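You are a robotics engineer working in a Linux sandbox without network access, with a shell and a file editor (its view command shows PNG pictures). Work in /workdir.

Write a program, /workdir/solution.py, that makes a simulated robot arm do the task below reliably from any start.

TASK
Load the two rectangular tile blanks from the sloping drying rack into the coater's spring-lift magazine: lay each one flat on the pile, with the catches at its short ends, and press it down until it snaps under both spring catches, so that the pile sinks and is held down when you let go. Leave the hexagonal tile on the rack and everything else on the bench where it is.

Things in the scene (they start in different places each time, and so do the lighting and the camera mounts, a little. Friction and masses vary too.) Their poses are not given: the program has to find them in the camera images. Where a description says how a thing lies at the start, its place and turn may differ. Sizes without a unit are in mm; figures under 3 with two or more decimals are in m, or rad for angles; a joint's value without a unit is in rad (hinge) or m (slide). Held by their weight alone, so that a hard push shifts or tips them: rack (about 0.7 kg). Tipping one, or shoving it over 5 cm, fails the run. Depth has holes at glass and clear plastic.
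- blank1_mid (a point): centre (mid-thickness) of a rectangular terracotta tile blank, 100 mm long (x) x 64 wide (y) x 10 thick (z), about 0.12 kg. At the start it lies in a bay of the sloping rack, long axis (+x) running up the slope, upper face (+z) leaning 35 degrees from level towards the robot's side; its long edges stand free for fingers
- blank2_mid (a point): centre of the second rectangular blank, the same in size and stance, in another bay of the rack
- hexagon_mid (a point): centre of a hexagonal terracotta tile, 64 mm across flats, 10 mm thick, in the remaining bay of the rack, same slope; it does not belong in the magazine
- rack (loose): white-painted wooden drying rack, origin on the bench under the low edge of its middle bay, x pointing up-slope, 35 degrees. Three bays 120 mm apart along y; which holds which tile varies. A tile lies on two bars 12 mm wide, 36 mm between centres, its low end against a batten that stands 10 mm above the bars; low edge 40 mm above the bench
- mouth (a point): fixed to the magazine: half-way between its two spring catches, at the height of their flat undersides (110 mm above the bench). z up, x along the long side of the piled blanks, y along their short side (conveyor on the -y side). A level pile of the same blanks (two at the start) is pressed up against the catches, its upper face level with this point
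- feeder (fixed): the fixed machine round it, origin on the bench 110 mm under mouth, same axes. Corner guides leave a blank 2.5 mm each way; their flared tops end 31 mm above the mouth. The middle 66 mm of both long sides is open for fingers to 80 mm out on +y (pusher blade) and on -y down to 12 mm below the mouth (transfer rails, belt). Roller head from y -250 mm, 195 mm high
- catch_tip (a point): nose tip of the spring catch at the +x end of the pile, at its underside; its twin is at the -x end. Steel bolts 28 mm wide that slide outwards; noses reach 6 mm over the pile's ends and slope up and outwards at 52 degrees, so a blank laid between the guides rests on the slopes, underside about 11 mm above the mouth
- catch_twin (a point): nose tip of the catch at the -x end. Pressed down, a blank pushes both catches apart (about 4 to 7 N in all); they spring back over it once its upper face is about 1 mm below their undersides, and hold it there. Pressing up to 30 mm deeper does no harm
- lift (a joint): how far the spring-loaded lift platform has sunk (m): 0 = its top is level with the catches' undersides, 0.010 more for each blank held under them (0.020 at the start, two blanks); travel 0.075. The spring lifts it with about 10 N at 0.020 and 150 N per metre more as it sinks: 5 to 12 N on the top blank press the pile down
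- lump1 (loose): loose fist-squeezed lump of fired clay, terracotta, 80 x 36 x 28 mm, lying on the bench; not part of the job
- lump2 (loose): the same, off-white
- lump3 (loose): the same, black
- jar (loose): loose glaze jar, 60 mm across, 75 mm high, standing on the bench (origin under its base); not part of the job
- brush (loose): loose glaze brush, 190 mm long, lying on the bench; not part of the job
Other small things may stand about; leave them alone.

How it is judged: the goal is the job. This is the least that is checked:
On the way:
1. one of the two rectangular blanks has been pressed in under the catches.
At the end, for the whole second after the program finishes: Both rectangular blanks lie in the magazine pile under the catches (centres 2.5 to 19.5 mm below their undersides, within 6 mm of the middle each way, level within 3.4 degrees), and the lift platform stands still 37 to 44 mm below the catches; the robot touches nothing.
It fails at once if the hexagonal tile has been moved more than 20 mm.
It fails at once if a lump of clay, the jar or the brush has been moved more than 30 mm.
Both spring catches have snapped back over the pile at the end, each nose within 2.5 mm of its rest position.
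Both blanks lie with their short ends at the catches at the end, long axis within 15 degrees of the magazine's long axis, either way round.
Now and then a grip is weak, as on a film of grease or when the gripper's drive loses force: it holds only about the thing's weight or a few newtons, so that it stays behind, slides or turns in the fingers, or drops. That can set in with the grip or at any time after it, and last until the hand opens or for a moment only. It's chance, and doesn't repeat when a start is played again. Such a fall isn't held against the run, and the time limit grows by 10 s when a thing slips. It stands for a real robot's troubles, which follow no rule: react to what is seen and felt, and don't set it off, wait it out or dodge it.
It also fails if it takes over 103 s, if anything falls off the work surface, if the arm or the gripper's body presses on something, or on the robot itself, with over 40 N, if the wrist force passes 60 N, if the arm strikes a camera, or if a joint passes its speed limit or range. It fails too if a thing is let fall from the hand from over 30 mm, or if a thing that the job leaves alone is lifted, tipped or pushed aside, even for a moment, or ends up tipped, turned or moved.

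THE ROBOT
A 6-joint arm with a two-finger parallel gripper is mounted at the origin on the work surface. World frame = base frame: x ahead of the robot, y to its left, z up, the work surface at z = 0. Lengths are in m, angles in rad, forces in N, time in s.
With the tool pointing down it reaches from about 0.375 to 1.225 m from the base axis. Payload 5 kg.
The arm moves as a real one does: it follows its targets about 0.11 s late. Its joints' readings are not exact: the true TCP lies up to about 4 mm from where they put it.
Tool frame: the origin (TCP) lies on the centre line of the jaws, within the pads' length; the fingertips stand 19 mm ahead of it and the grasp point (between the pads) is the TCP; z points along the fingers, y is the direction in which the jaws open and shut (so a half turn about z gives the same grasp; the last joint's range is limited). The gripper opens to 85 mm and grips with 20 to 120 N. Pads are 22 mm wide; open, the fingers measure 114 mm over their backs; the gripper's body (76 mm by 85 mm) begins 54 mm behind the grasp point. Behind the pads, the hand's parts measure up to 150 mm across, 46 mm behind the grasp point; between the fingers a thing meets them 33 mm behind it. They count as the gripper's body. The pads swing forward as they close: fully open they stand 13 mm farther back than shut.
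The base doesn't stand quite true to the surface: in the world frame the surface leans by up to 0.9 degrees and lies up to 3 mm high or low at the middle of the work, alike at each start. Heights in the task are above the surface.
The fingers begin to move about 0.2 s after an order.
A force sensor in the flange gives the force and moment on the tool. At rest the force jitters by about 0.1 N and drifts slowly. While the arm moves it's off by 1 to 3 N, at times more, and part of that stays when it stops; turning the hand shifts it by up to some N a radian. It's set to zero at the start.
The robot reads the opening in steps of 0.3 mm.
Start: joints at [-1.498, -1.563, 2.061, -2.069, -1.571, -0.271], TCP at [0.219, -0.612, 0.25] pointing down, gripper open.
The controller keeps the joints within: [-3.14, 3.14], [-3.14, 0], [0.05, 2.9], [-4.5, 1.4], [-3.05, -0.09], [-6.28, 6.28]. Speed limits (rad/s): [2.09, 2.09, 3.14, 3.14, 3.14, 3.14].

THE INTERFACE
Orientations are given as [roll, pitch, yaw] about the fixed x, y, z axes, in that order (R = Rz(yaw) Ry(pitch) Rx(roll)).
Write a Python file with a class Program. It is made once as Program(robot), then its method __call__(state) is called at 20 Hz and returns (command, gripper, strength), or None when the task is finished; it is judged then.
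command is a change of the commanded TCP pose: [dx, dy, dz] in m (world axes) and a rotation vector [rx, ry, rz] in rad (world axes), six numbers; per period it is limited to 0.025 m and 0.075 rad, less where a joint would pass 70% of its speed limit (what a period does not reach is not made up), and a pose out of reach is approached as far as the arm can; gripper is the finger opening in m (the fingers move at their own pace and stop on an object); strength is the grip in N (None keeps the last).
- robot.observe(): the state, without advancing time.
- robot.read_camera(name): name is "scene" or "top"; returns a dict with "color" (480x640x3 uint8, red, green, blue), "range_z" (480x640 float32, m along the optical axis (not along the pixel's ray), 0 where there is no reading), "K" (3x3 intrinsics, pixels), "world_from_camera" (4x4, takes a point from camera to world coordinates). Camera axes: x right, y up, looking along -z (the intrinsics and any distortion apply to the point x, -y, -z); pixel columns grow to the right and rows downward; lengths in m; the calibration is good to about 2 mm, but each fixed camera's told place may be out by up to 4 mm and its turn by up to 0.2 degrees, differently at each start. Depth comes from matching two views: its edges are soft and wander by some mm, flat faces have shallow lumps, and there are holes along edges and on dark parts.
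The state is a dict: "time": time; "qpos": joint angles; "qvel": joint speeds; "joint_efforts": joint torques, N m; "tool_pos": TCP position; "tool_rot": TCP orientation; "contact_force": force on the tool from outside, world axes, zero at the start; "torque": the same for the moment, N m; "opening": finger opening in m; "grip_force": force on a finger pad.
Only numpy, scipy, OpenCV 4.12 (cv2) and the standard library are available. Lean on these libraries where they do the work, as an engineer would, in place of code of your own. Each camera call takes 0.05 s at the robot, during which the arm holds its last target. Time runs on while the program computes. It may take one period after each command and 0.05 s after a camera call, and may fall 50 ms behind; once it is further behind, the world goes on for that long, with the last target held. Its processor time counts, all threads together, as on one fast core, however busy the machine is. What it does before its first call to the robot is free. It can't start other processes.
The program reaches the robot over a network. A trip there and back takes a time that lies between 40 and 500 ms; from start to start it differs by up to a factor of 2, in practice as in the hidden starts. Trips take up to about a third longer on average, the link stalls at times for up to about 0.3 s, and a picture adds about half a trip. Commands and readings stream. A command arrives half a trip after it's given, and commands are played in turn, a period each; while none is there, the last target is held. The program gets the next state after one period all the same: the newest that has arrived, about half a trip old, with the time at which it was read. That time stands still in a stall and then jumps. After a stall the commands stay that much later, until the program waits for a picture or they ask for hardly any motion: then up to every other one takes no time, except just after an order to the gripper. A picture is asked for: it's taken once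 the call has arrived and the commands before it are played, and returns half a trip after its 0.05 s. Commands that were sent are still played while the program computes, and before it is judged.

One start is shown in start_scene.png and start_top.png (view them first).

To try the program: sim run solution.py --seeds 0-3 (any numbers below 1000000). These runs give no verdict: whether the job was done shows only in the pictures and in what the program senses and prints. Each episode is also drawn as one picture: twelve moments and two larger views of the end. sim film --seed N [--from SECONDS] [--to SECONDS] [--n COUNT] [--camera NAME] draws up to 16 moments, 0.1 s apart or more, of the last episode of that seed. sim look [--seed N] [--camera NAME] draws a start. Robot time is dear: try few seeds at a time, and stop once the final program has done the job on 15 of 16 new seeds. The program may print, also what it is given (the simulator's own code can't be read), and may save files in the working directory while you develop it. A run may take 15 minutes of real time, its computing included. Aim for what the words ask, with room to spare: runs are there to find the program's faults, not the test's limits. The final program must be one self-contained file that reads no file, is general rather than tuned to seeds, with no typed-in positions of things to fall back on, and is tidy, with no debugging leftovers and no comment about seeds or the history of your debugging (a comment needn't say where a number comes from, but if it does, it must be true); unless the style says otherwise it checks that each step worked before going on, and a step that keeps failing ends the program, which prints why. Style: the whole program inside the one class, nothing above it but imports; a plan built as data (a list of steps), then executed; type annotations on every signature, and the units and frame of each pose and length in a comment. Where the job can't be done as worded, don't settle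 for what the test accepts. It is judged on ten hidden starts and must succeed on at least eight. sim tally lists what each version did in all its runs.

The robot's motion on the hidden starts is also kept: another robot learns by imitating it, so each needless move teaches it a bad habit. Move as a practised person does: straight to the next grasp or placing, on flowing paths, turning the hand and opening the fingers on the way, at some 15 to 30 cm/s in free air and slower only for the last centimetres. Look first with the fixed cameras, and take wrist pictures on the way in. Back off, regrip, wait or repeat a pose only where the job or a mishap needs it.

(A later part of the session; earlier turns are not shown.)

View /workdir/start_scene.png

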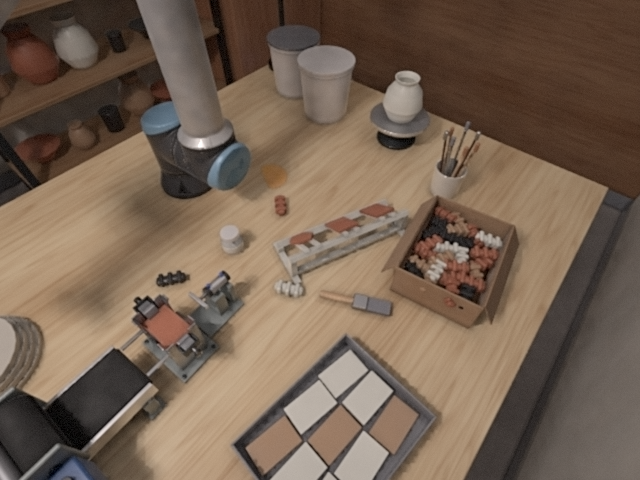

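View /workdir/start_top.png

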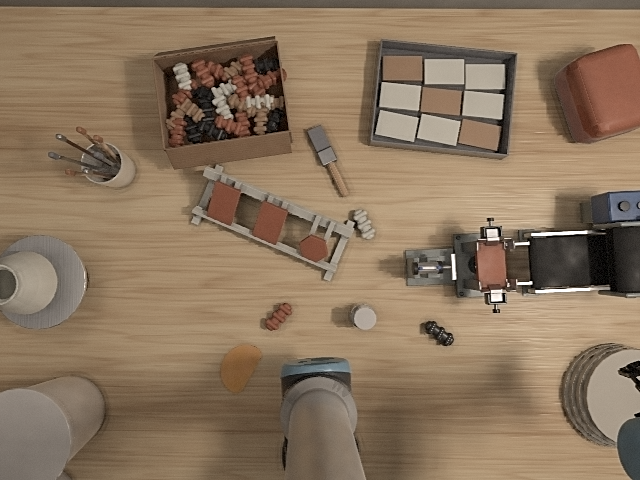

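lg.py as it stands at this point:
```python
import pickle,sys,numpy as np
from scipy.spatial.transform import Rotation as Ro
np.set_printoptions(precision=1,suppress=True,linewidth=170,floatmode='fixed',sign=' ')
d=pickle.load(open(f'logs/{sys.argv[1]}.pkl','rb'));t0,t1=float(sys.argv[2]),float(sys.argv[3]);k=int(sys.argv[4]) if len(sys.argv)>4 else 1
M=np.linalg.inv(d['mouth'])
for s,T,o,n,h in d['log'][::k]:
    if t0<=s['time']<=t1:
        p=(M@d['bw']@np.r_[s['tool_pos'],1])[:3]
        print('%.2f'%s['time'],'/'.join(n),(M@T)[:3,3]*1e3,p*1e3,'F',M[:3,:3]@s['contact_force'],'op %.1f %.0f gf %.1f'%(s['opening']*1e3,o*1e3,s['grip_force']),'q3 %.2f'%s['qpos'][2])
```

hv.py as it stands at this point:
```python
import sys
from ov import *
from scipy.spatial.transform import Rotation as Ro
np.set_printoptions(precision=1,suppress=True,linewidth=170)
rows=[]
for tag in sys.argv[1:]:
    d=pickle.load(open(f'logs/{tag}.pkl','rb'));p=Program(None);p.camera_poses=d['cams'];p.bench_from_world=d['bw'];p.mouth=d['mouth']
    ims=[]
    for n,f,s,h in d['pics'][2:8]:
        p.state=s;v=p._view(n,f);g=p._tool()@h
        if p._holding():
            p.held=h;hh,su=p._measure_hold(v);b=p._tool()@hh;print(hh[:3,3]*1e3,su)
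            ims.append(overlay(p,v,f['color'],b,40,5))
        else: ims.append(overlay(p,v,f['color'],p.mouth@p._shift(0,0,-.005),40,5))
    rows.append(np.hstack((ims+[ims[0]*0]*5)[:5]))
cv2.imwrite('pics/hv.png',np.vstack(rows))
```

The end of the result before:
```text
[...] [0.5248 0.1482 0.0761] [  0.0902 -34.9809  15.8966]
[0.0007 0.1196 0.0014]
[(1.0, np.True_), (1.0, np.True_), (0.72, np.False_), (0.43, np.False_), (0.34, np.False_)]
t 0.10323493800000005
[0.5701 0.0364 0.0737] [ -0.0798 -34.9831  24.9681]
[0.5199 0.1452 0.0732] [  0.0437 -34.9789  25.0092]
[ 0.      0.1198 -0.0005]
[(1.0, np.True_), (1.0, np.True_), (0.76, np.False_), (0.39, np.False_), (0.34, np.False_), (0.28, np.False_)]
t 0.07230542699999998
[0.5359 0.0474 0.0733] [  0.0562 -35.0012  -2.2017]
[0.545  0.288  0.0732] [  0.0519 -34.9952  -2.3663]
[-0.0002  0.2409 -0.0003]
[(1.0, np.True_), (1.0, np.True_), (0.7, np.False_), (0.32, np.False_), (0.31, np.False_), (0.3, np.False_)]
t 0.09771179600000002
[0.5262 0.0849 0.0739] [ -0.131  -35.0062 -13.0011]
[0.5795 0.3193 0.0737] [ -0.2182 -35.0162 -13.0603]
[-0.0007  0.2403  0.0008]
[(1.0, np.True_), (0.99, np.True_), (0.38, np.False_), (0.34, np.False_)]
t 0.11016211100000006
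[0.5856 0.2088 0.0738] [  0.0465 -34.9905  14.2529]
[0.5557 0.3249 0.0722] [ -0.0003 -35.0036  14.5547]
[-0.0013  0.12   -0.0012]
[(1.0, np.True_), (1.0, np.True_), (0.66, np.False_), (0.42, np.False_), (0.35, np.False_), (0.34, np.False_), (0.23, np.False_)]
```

```bash
cd /workdir; sed -i "s/p=Program(None);/p=Program(None);p.opening=.05;/" hv.py; python3 hv.py 404_288; cat solution.py devtail.py > dev.py; sim run dev.py --seeds 0-3
```

```text
pitch -2.0
[ 0.7  2.8 10.3] 0.5540540540540541
pitch 1.6
[-1.6  2.9  9.9] 0.5945945945945946
seed 0: stopped at 28.18 s: the force at the wrist passed 60 N (28.18 s, 0.47 s of it while the program computed)
  peaks (forces smoothed over 0.04 s; joint_speed as a share of its limit): {'wrist_N': 62.91, 'joint_speed': 0.5}
  printed:
    6.1 s, carry: the blank has left the fingers
    stray [0.537 0.045 0.072] [-0.58  0.05  0.81] 0.7972972972972973
    hold 0 0 10
    hold -0.008 0 11
    hold 0.008 0 10
    hold 0 -0.2 14
    hold 0 0.2 10
    hold -0.008 -0.2 10
    hold -0.008 0.2 8
    hold 0.008 -0.2 14
    hold 0.008 0.2 9
    hold -0.02 0 10
    hold 0.02 0 8
    hold 0 -0.45 11
    hold -0.02 -0.2 8
    hold -0.02 0.2 13
    hold 0.02 -0.2 12
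    hold -0.008 -0.45 9
    hold 0.008 -0.45 17
    hold 0 -0.7 8
    hold -0.035 0 5
    hold 0.035 0 19
    hold -0.02 -0.45 4
    pitch -21.7
    held 0.38 [-20.8   4.4  15.5] [20.3 38. ]
    12.7 s, carry: the blank sits askew in the fingers
    stray [ 0.425 -0.155  0.005] [-0.    0.04  1.  ] 0.8783783783783784
    hold 0 0 26
    hold -0.008 0 18
    hold 0.008 0 38
    hold 0 -0.2 18
    hold 0 0.2 30
    hold -0.008 -0.2 14
    hold -0.008 0.2 29
    hold 0.008 -0.2 27
    hold 0.008 0.2 42
    hold -0.02 0 13
    hold 0.02 0 34
    hold 0 -0.45 16
    hold -0.02 -0.2 10
    hold -0.02 0.2 14
    hold 0.02 -0.2 41
    hold 0.02 0.2 34
    hold -0.008 -0.45 15
    hold -0.008 0.45 36
    hold 0.008 -0.45 22
    hold 0 -0.7 187
    hold -0.035 0 9
    hold 0.035 0 23
    hold -0.02 -0.45 16
    hold -0.02 0.45 23
    hold 0.02 -0.45 32
    hold -0.008 -0.7 339
    hold 0.008 -0.7 52
    hold -0.035 -0.2 11
    hold -0.035 0.2 14
    hold 0.035 -0.2 25
    hold 0.035 0.2 20
    hold -0.02 -0.7 560
    hold 0.02 -0.7 46
    hold -0.035 -0.45 25
    hold -0.035 0.45 18
    hold 0.035 -0.45 27
    hold -0.035 -0.7 626
    hold 0.035 -0.7 42
seed 1: ran (21.92 s, 0.07 s of it while the program computed)
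  peaks (forces smoothed over 0.04 s; joint_speed as a share of its limit): {'wrist_N': 14.56, 'joint_speed': 0.43}
  printed:
    pitch 0.1
    held 0.64 [ 1.9  3.2 10.4] [-1.9 -1.9]
    strips [ 0.6 -0.3 -0.4 -0.6]
    rise 0.6
    pitch 1.1
    held 0.58 [-0.6  2.9 10.2] [0.6 0.6]
    strips [0.4 0.2 1.  1.4]
    rise 1.4
    strips [-1.2 -1.   0.6  1.3]
    rise 1.3
    Both blanks are held under the catches.
    log 404_288
seed 2: ran (21.7 s, 0.09 s of it while the program computed)
  peaks (forces smoothed over 0.04 s; joint_speed as a share of its limit): {'wrist_N': 11.15, 'joint_speed': 0.37}
  printed:
    pitch -0.0
    held 0.61 [-2.4  0.7  8.8] [2.4 2.4]
    strips [-0.5 -1.1 -0.7]
    rise -0.5
    pitch 1.3
    held 0.55 [-2.9  1.3  8.3] [2.9 2.9]
    strips [-0.1 -0.9 -1.1 -1.3]
    rise -0.1
    strips [ 1.1  1.3  0.4  0.4 -0.7 -0.1]
    rise 1.3
    Both blanks are held under the catches.
    log 537_276
seed 3: ran (20.85 s, 0.07 s of it while the program computed)
  peaks (forces smoothed over 0.04 s; joint_speed as a share of its limit): {'wrist_N': 9.46, 'joint_speed': 0.38}
  printed:
    pitch 0.4
    held 0.51 [-2.2  4.5 10.1] [2.2 2.2]
    strips [-1.3 -1.2]
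    rise -1.2
    pitch -0.5
    held 0.51 [-3.1  4.4 11.1] [3.1 3.1]
    strips [-0.6 -1.2]
    rise -0.6
    strips [ 0.2  0.9 -1.  -0.7 -0.7]
    rise 0.9
    Both blanks are held under the catches.
    log 557_268
seed 0 drawn, picture: /workdir/pics/film_12_0.png
seed 1 drawn, picture: /workdir/pics/film_12_1.png
seed 2 drawn, picture: /workdir/pics/film_12_2.png
seed 3 drawn, picture: /workdir/pics/film_12_3.png
4 run
```

View /workdir/pics/film_12_0.png

```bash
cd /workdir; sim film --seed 0 --from 22 --to 28.2 --n 12; sim film --seed 0 --from 4.4 --to 7.4 --n 12;  python3 hv.py 404_288 537_276 557_268 >/dev/null; for t in 404_288 537_276 557_268; do python3 lg.py $t 4 30 3 | grep -E "press" | cut -c1-100; echo; done
```

View /workdir/pics/hv.png

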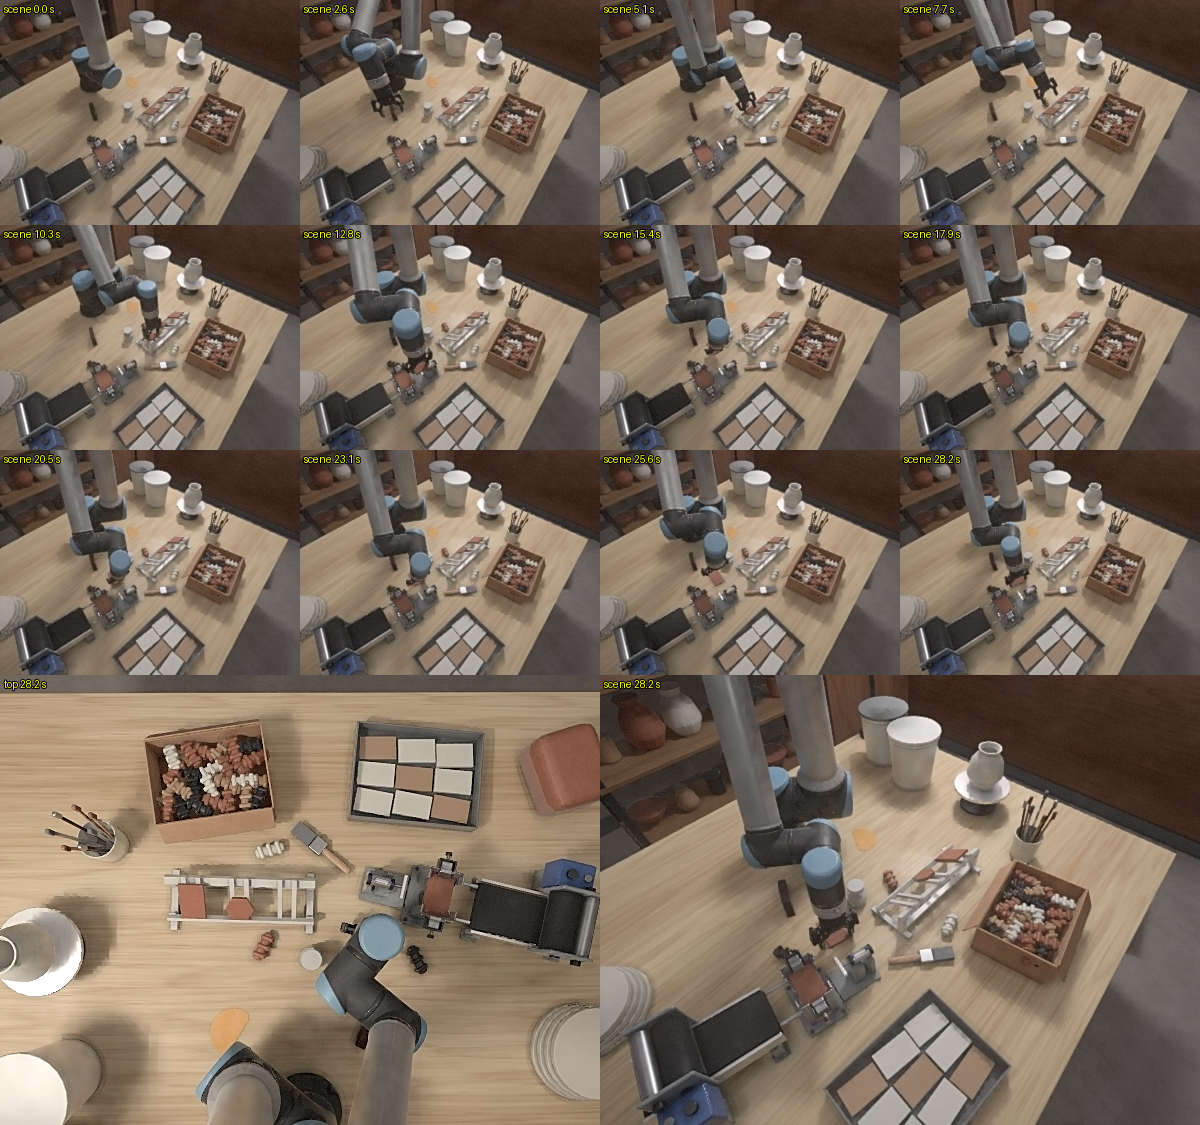

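```text
picture: /workdir/pics/part_0_0.png
picture: /workdir/pics/part_1_0.png
6.77 _press [-0.1 86.0 70.1] [-0.1 90.1 69.9] F [ 4.2  8.6 -1.2] op 62.6 50 gf 49.3 q3 2.46
6.90 _press [-0.5 67.7 70.6] [-0.1 90.0 69.9] F [ 4.0  8.8 -1.5] op 62.6 50 gf 49.3 q3 2.46
7.06 _press [-1.2 35.6 71.5] [-0.1 86.7 69.9] F [ 3.7  9.5 -1.9] op 62.6 50 gf 49.3 q3 2.46
7.22 _press [-1.7 10.8 68.4] [-0.4 70.0 70.4] F [ 3.7 10.6 -2.1] op 62.6 50 gf 49.3 q3 2.45
7.37 _press [-1.9  3.4 52.9] [-1.0 40.5 71.3] F [ 2.1  8.2 -0.3] op 62.6 50 gf 49.3 q3 2.42
7.52 _press [-1.9  3.2 44.7] [-1.5 14.6 68.5] F [ 2.9  7.5  0.3] op 62.6 50 gf 49.3 q3 2.40
7.67 _press [-1.9  3.2 39.4] [-1.9  4.5 55.4] F [ 3.1  6.3 -1.6] op 62.6 50 gf 49.3 q3 2.40
7.83 _press [-1.9  3.2 34.2] [-2.0  3.5 45.3] F [ 3.1  9.4 -0.2] op 62.6 50 gf 49.3 q3 2.41
7.97 _press [-1.9  3.2 28.9] [-2.0  3.3 39.8] F [ 4.0  8.4 -0.6] op 62.6 50 gf 49.3 q3 2.42
8.12 _press [-1.7  3.1 23.7] [-1.7  3.1 35.1] F [ 10.8   9.2   5.2] op 62.6 50 gf 49.9 q3 2.42
8.28 _press [-1.2  2.8 18.4] [-1.2  2.8 29.9] F [ 15.8   7.1   0.0] op 62.6 50 gf 50.2 q3 2.43
8.38 _press [-1.1  2.8 13.2] [-1.1  2.8 26.2] F [ 13.5   8.5   4.8] op 62.6 50 gf 50.7 q3 2.43
8.53 _press [-1.1  2.7  7.9] [-1.0  2.4 20.8] F [ 4.3  8.5  6.4] op 62.6 50 gf 50.9 q3 2.44
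8.72 _press [-1.1  2.7  2.7] [-0.9  2.5 14.2] F [  2.9  10.6   6.4] op 62.6 50 gf 50.9 q3 2.44
8.87 _press [-1.1  2.7 -0.5] [-0.9  2.4  9.0] F [  2.2  10.4   7.9] op 62.6 50 gf 51.0 q3 2.45
9.00 _press [-1.1  2.7 -0.6] [-0.9  2.4  4.4] F [  2.8  10.1   7.2] op 62.6 50 gf 51.0 q3 2.45
9.15 _press/_let_go/_wait [-1.1  2.7 -0.6] [-0.9  2.4  0.7] F [  3.4  10.0   8.0] op 62.6 85 gf 51.0
9.32 _press/_let_go/_wait [-1.1  2.7 -0.6] [-0.9  2.4 -0.3] F [  2.6  10.7   7.9] op 62.6 85 gf 51.1
16.33 _press [  0.0  88.5  70.0] [-0.0 90.1 69.9] F [ 3.7  8.9 -1.3] op 62.6 50 gf 49.3 q3 2.46
16.50 _press [  0.1  75.6  70.4] [-0.1 90.1 69.9] F [ 3.5  8.8 -1.4] op 62.6 50 gf 49.3 q3 2.46
16.65 _press [  0.3  47.0  71.1] [-0.0 88.1 69.9] F [ 3.5  9.7 -1.3] op 62.6 50 gf 49.3 q3 2.46
16.81 _press [  0.5  16.9  70.8] [  0.1  74.9  70.3] F [ 3.1 10.8 -1.7] op 62.6 50 gf 49.3 q3 2.45
16.95 _press [  0.6   3.9  58.3] [  0.4  49.3  71.0] F [ 3.1  8.6  0.2] op 62.6 50 gf 49.3 q3 2.43
17.07 _press [  0.6   2.9  46.5] [  0.6  25.8  71.0] F [ 2.3  8.1 -1.5] op 62.6 50 gf 49.3 q3 2.41
17.25 _press [  0.6   2.9  41.1] [  0.7   5.6  59.4] F [ 3.3  7.5 -1.9] op 62.6 50 gf 49.3 q3 2.40
17.41 _press [  0.6   2.9  35.9] [  0.5   3.3  47.2] F [ 2.9  8.0 -2.0] op 62.6 50 gf 49.3 q3 2.41
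17.52 _press [  0.6   2.9  30.6] [  0.5   3.1  42.8] F [ 4.0  8.4 -1.3] op 62.6 50 gf 49.3 q3 2.41
17.70 _press [  0.6   2.9  25.4] [  0.6   3.0  36.2] F [ 3.9  9.2 -1.6] op 62.6 50 gf 49.3 q3 2.42
17.84 _press [  0.6   2.9  20.1] [  0.6   3.0  31.3] F [ 3.7  9.1 -0.8] op 62.6 50 gf 49.3 q3 2.42
18.01 _press [  0.6   2.9  14.9] [  0.8   2.8  25.7] F [ 5.8  8.6  2.1] op 62.6 50 gf 49.6 q3 2.43
18.16 _press [ 0.6  2.9  9.6] [  0.8   2.6  20.7] F [ 4.0  8.1  6.1] op 62.6 50 gf 50.0 q3 2.44
18.29 _press [ 0.6  2.9  4.4] [  0.7   2.8  15.8] F [ 5.3  9.5  6.0] op 62.6 50 gf 50.3 q3 2.44
18.45 _press [ 0.6  2.9  0.2] [  0.8   2.7  10.4] F [  2.6  11.1   7.6] op 62.6 50 gf 50.3 q3 2.45
18.58 _press [ 0.6  2.9 -0.8] [ 0.8  2.7  5.7] F [  3.6  10.8   7.5] op 62.6 50 gf 50.4 q3 2.45
18.74 _press/_let_go/_wait [ 0.6  2.9 -0.8] [ 0.8  2.7  1.1] F [  3.2  10.1   7.8] op 62.6 85 gf 50.
18.91 _press/_let_go/_wait [ 0.6  2.9 -0.8] [ 0.8  2.7 -0.4] F [  3.5  10.0   7.7] op 62.6 85 gf 50.
19.05 _press/_let_go/_wait [ 0.6  2.9 -0.8] [ 0.8  2.7 -0.5] F [  3.4  10.7   7.9] op 62.6 85 gf 50.

7.12 _press [  0.0  88.5  70.0] [-0.1 90.1 69.9] F [-0.5  2.6 -1.1] op 62.6 50 gf 49.2 q3 2.23
7.29 _press [  0.4  75.6  70.1] [-0.1 90.0 69.9] F [-1.0  2.5 -1.0] op 62.6 50 gf 49.2 q3 2.23
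7.45 _press [  1.2  46.9  70.4] [-0.0 87.0 69.9] F [-0.5  3.2 -1.3] op 62.6 50 gf 49.2 q3 2.23
7.58 _press [  2.0  16.0  69.8] [  0.3  75.8  70.0] F [ 0.2  3.8 -0.2] op 62.6 50 gf 49.2 q3 2.23
7.76 _press [  2.4   1.9  57.9] [  1.3  43.7  70.3] F [-2.3  2.5 -2.1] op 62.6 50 gf 49.2 q3 2.22
7.90 _press [  2.4   0.7  45.6] [  2.2  16.8  68.8] F [-2.0 -0.1 -0.2] op 62.6 50 gf 49.2 q3 2.21
8.04 _press [  2.4   0.7  40.1] [  2.5   3.4  58.0] F [-1.0  2.4 -0.6] op 62.6 50 gf 49.2 q3 2.21
8.19 _press [  2.4   0.7  34.9] [  2.2   0.9  46.3] F [ 0.1  2.2 -1.3] op 62.6 50 gf 49.2 q3 2.22
8.35 _press [  2.4   0.7  29.6] [  2.3   0.7  39.9] F [-0.5  2.6 -0.6] op 62.6 50 gf 49.2 q3 2.23
8.51 _press [  2.4   0.7  24.4] [  2.3   0.7  34.3] F [-0.5  1.8 -1.2] op 62.6 50 gf 49.2 q3 2.23
8.66 _press [  2.4   0.7  19.1] [  2.3   0.7  29.1] F [-0.2  2.3 -1.1] op 62.6 50 gf 49.2 q3 2.24
8.81 _press [  2.5   0.6  13.9] [  2.6   0.6  24.1] F [ 3.0  1.4  3.5] op 62.6 50 gf 49.6 q3 2.24
8.96 _press [ 2.5  0.6  8.6] [  2.8   0.4  19.2] F [-0.9  2.2  7.3] op 62.6 50 gf 50.1 q3 2.25
9.11 _press [ 2.5  0.6  3.4] [  2.8   0.5  13.7] F [-1.7  1.1  6.6] op 62.3 50 gf 50.6 q3 2.25
9.25 _press [ 2.5  0.6 -1.0] [ 2.8  0.5  8.9] F [-2.1  3.7  7.3] op 62.3 50 gf 50.7 q3 2.25
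9.40 _press [ 2.5  0.6 -2.2] [ 2.8  0.5  3.7] F [-2.8  3.8  8.7] op 62.3 50 gf 50.7 q3 2.26
9.54 _press/_let_go/_wait [ 2.5  0.6 -2.2] [ 2.8  0.5 -0.3] F [-1.9  2.6  7.0] op 62.3 85 gf 50.7 q3
9.62 _press/_let_go/_wait [ 2.5  0.6 -2.2] [ 2.8  0.4 -1.3] F [-2.2  3.1  7.5] op 62.3 85 gf 50.7 q3
9.83 _press/_let_go/_wait [ 2.5  0.6 -2.2] [ 2.8  0.5 -1.8] F [-2.5  3.2  8.4] op 62.3 85 gf 50.7 q3
16.10 _press [  0.1  86.0  70.0] [-0.1 90.0 69.9] F [-0.9  2.9 -1.0] op 62.6 50 gf 49.3 q3 2.23
16.26 _press [  0.7  67.7  70.1] [-0.1 89.4 69.9] F [-0.7  3.4 -1.7] op 62.6 50 gf 49.3 q3 2.23
16.38 _press [  1.8  35.3  70.2] [  0.1  84.3  69.9] F [-0.7  3.2 -0.7] op 62.6 50 gf 49.3 q3 2.23
16.56 _press [  2.6   9.5  66.9] [  0.8  62.6  70.0] F [-0.3  2.4 -1.4] op 62.6 50 gf 49.3 q3 2.22
16.69 _press [  2.9   1.4  51.6] [  1.9  35.0  70.0] F [-1.6  2.1 -1.9] op 62.6 50 gf 49.3 q3 2.21
16.79 _press [  2.9   1.3  42.9] [  2.6  17.0  68.3] F [-0.8  0.7 -0.6] op 62.6 50 gf 49.3 q3 2.21
17.01 _press [  2.9   1.3  37.6] [  2.6   2.2  52.9] F [ 0.0  2.4 -2.4] op 62.6 50 gf 49.3 q3 2.22
17.15 _press [  2.9   1.3  32.4] [  2.8   1.3  47.7] F [-1.4  2.5 -1.3] op 62.6 50 gf 49.3 q3 2.22
17.30 _press [  2.9   1.3  27.1] [  2.8   1.3  41.3] F [-0.7  2.4 -0.8] op 62.6 50 gf 49.3 q3 2.23
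17.43 _press [  2.9   1.3  21.9] [  2.8   1.3  36.5] F [-0.7  2.1 -1.4] op 62.6 50 gf 49.3 q3 2.23
17.59 _press [  2.9   1.3  16.6] [  2.8   1.3  31.0] F [ 0.4  2.4 -0.8] op 62.6 50 gf 49.3 q3 2.24
17.73 _press [  2.9   1.3  11.4] [  2.8   1.3  26.0] F [-0.8  1.9 -1.3] op 62.6 50 gf 49.3 q3 2.24
17.90 _press [ 2.9  1.3  6.1] [  3.2   1.0  20.7] F [-0.9  2.0  7.4] op 62.6 50 gf 50.1 q3 2.24
18.06 _press [ 2.9  1.3  0.9] [  3.3   1.0  15.3] F [ 0.4  1.8  0.4] op 62.6 50 gf 49.4 q3 2.25
18.21 _press [ 2.9  1.3 -2.4] [ 3.2  1.1  9.9] F [-1.1  3.1  7.6] op 62.6 50 gf 50.2 q3 2.25
18.36 _press [ 2.9  1.3 -2.7] [ 3.2  1.1  4.7] F [-2.0  3.4  8.8] op 62.6 50 gf 50.3 q3 2.26
18.51 _press/_let_go/_wait [ 2.9  1.3 -2.7] [ 3.2  1.1 -0.0] F [-1.1  4.0  6.7] op 62.6 85 gf 50.3 q
18.65 _press/_let_go/_wait [ 2.9  1.3 -2.7] [ 3.2  1.1 -2.0] F [-1.5  3.7  7.9] op 62.6 85 gf 50.3 q
18.80 _press/_let_go/_wait [ 2.9  1.3 -2.7] [ 3.2  1.1 -2.2] F [-1.7  3.5  8.0] op 62.6 85 gf 50.3 q

6.61 _press [  0.0  89.7  70.0] [-0.1 90.1 69.9] F [-2.5  0.8 -1.3] op 62.6 50 gf 49.2 q3 2.24
6.76 _press [  0.2  81.7  70.2] [-0.1 90.0 69.9] F [-2.2  1.3 -1.2] op 62.6 50 gf 49.2 q3 2.24
6.91 _press [  0.8  58.1  70.8] [-0.0 87.8 69.9] F [-2.1  1.4 -1.2] op 62.6 50 gf 49.2 q3 2.23
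7.06 _press [  1.7  25.8  71.3] [  0.3  74.9  70.3] F [-1.7  1.7 -0.9] op 62.6 50 gf 49.2 q3 2.23
7.21 _press [  2.2   7.4  63.2] [  1.2  47.8  70.9] F [-2.2  0.9 -1.6] op 62.6 50 gf 49.2 q3 2.21
7.32 _press [  2.2   4.5  48.6] [  1.8  27.4  70.8] F [-3.0 -0.5 -0.7] op 62.6 50 gf 49.2 q3 2.20
7.51 _press [  2.2   4.5  42.6] [  2.2   7.2  60.0] F [-1.7 -0.3 -1.7] op 62.6 50 gf 49.2 q3 2.19
7.65 _press [  2.2   4.5  37.3] [  2.1   4.8  49.9] F [-2.6 -0.3 -1.2] op 62.6 50 gf 49.2 q3 2.20
7.81 _press [  2.2   4.5  32.1] [  2.1   4.6  42.7] F [-3.0 -0.9 -0.8] op 62.6 50 gf 49.2 q3 2.21
7.95 _press [  2.2   4.5  26.8] [  2.2   4.5  37.7] F [-2.8  0.3 -0.5] op 62.6 50 gf 49.2 q3 2.21
8.10 _press [  2.2   4.5  21.6] [  2.2   4.5  32.4] F [-2.2  0.1 -1.0] op 62.6 50 gf 49.2 q3 2.21
8.23 _press [  2.2   4.5  16.3] [  2.2   4.5  27.8] F [-2.7  0.4 -1.0] op 62.6 50 gf 49.2 q3 2.22
8.41 _press [  2.2   4.5  11.1] [  2.5   4.3  22.0] F [-2.0 -0.7  5.6] op 62.6 50 gf 49.8 q3 2.22
8.56 _press [ 2.2  4.5  5.8] [  2.6   4.2  17.0] F [-1.5  0.3  6.0] op 62.6 50 gf 49.9 q3 2.23
8.70 _press [ 2.2  4.5  0.9] [  2.5   4.3  11.9] F [-3.6  1.5  6.8] op 62.6 50 gf 50.3 q3 2.23
8.85 _press [ 2.2  4.5 -0.9] [ 2.5  4.3  6.7] F [-4.2  1.5  7.5] op 62.6 50 gf 50.3 q3 2.24
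9.00 _press/_let_go/_wait [ 2.2  4.5 -0.9] [ 2.5  4.3  1.9] F [-2.6  1.0  6.9] op 62.6 85 gf 50.4 q3
9.15 _press/_let_go/_wait [ 2.2  4.5 -0.9] [ 2.5  4.3 -0.3] F [-3.7  1.4  7.5] op 62.6 85 gf 50.4 q3
9.28 _press/_let_go/_wait [ 2.2  4.5 -0.9] [ 2.5  4.3 -0.5] F [-4.0  1.5  7.5] op 62.6 85 gf 50.4 q3
15.54 _press [  0.1  86.0  70.1] [-0.1 90.1 69.9] F [-2.1  0.4 -1.6] op 62.3 50 gf 49.2 q3 2.24
15.69 _press [  0.8  67.7  70.8] [-0.1 89.3 69.9] F [-1.9  1.2 -1.7] op 62.3 50 gf 49.2 q3 2.24
15.83 _press [  1.9  35.8  72.0] [  0.2  81.7  70.2] F [-2.6  1.7 -2.5] op 62.3 50 gf 49.2 q3 2.23
15.98 _press [  2.8  11.5  68.8] [  1.1  59.6  71.0] F [-1.3 -0.6 -2.4] op 62.3 50 gf 49.2 q3 2.22
16.14 _press [  3.1   4.5  53.4] [  2.4  27.7  71.6] F [-3.3 -0.7 -1.0] op 62.3 50 gf 49.2 q3 2.20
16.28 _press [  3.1   4.4  45.4] [  3.1   9.7  64.6] F [-1.7 -1.4  0.1] op 62.3 50 gf 49.2 q3 2.19
16.43 _press [  3.1   4.4  40.2] [  2.9   4.9  51.2] F [-3.5  0.2 -1.4] op 62.3 50 gf 49.2 q3 2.20
16.59 _press [  3.1   4.4  34.9] [  2.9   4.5  43.8] F [-2.8  0.6 -1.2] op 62.3 50 gf 49.3 q3 2.20
16.74 _press [  3.1   4.4  29.7] [  3.0   4.5  38.5] F [-2.3 -0.4 -1.5] op 62.3 50 gf 49.3 q3 2.21
16.89 _press [  3.1   4.4  24.4] [  3.0   4.5  33.5] F [-3.2  0.7 -1.9] op 62.3 50 gf 49.3 q3 2.21
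17.02 _press [  3.1   4.4  19.2] [  3.0   4.5  28.8] F [-1.9  0.0 -1.1] op 62.3 50 gf 49.3 q3 2.22
17.19 _press [  3.1   4.4  13.9] [  3.3   4.2  23.4] F [-1.6  0.8  5.6] op 62.3 50 gf 49.9 q3 2.22
17.33 _press [ 3.1  4.4  8.7] [  3.4   4.1  18.6] F [-2.1 -0.2  5.9] op 62.3 50 gf 50.0 q3 2.22
17.48 _press [ 3.1  4.4  3.5] [  3.3   4.2  13.6] F [-3.3  1.3  6.5] op 62.3 50 gf 50.3 q3 2.23
17.64 _press [ 3.1  4.4  0.3] [ 3.3  4.2  7.8] F [-3.6  1.9  7.8] op 62.3 50 gf 50.4 q3 2.23
17.78 _press [ 3.1  4.4  0.1] [ 3.3  4.2  3.2] F [-3.1  2.0  7.2] op 62.3 50 gf 50.3 q3 2.24
17.93 _press/_let_go/_wait [ 3.1  4.4  0.1] [ 3.3  4.2  0.8] F [-3.2  1.8  7.4] op 62.3 85 gf 50.4 q
18.08 _press/_let_go/_wait [ 3.1  4.4  0.1] [ 3.3  4.2  0.5] F [-3.6  1.9  8.0] op 62.3 85 gf 50.4 q
```

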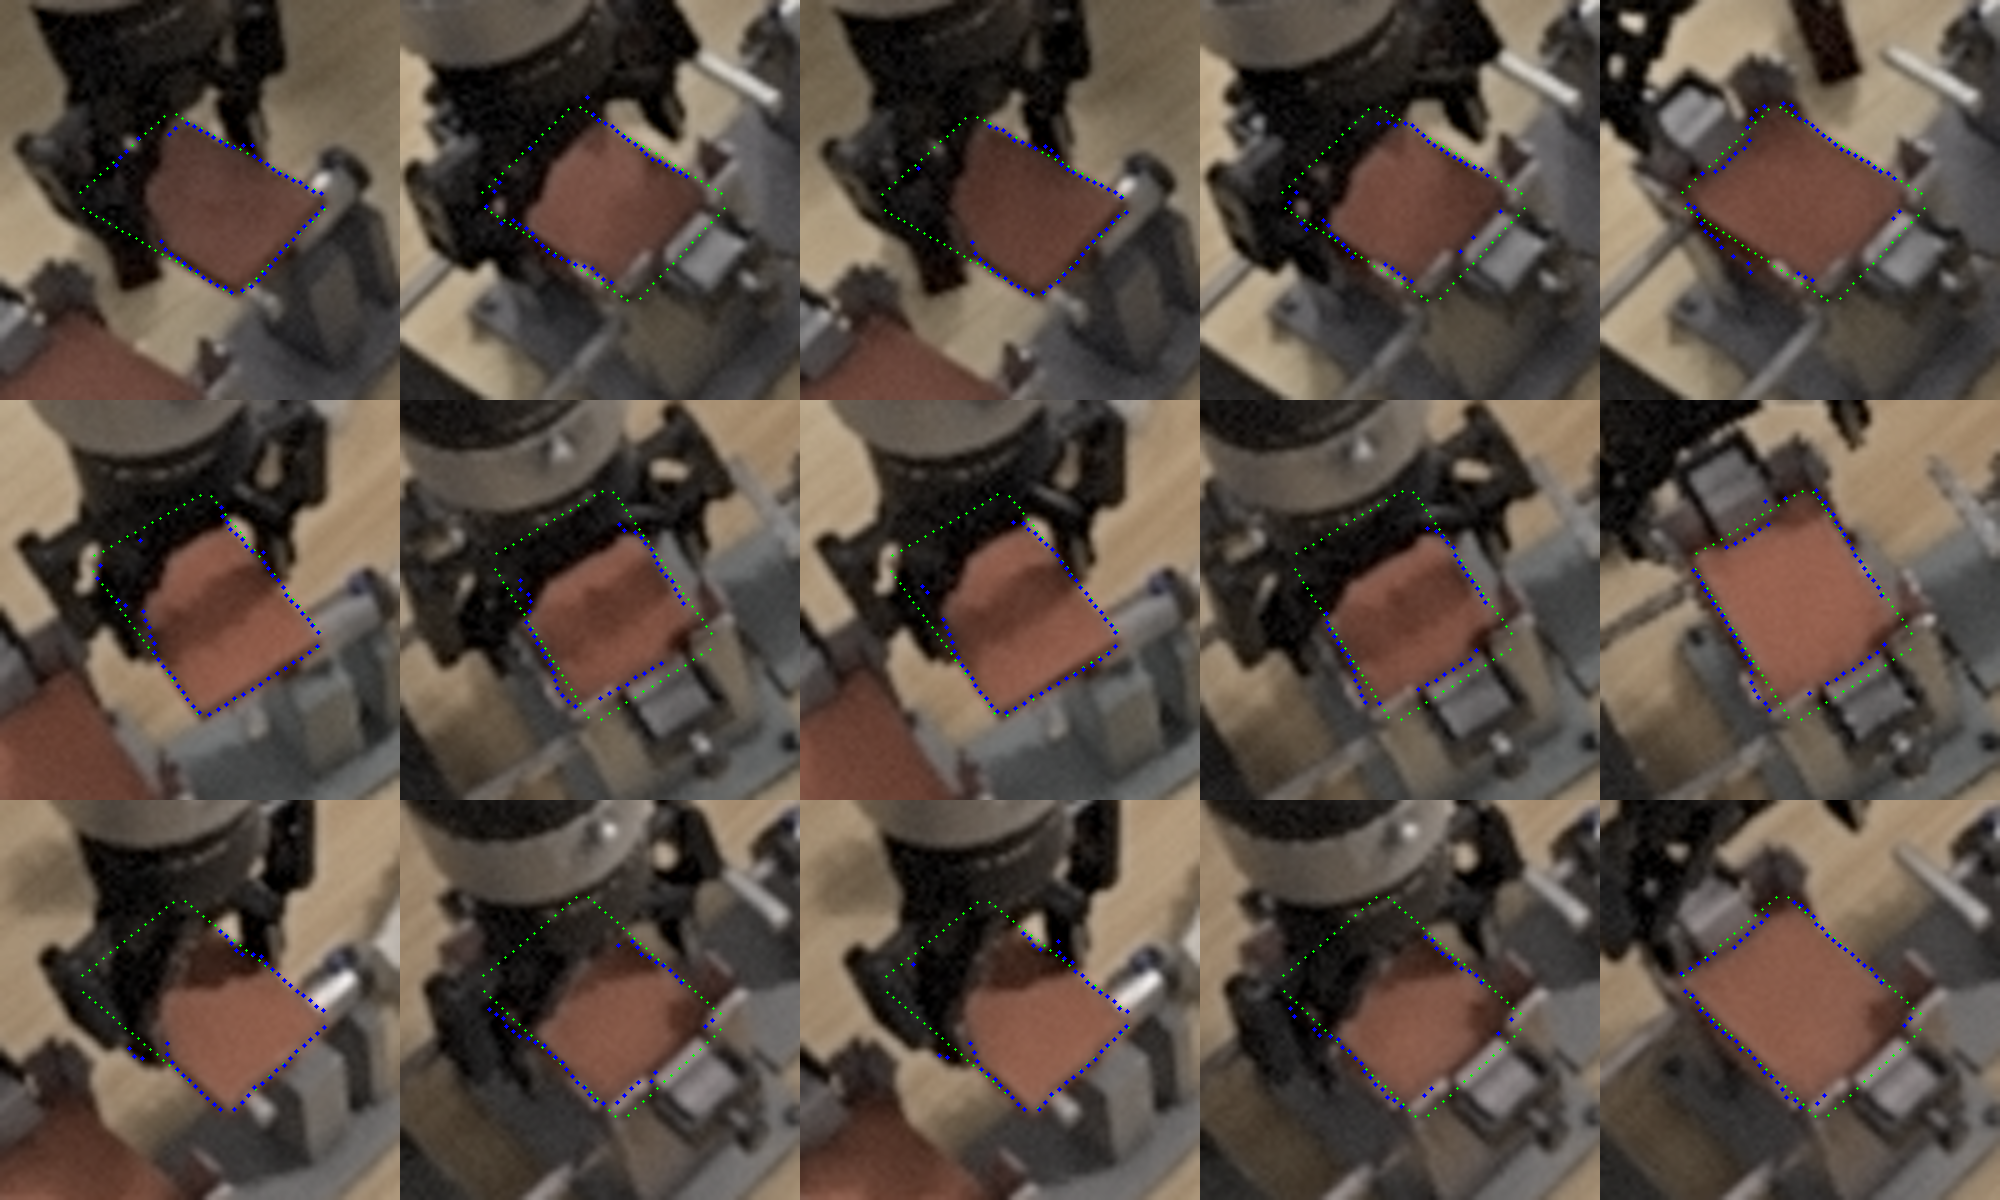

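View /workdir/pics/part_0_0.png

View /workdir/pics/part_1_0.png

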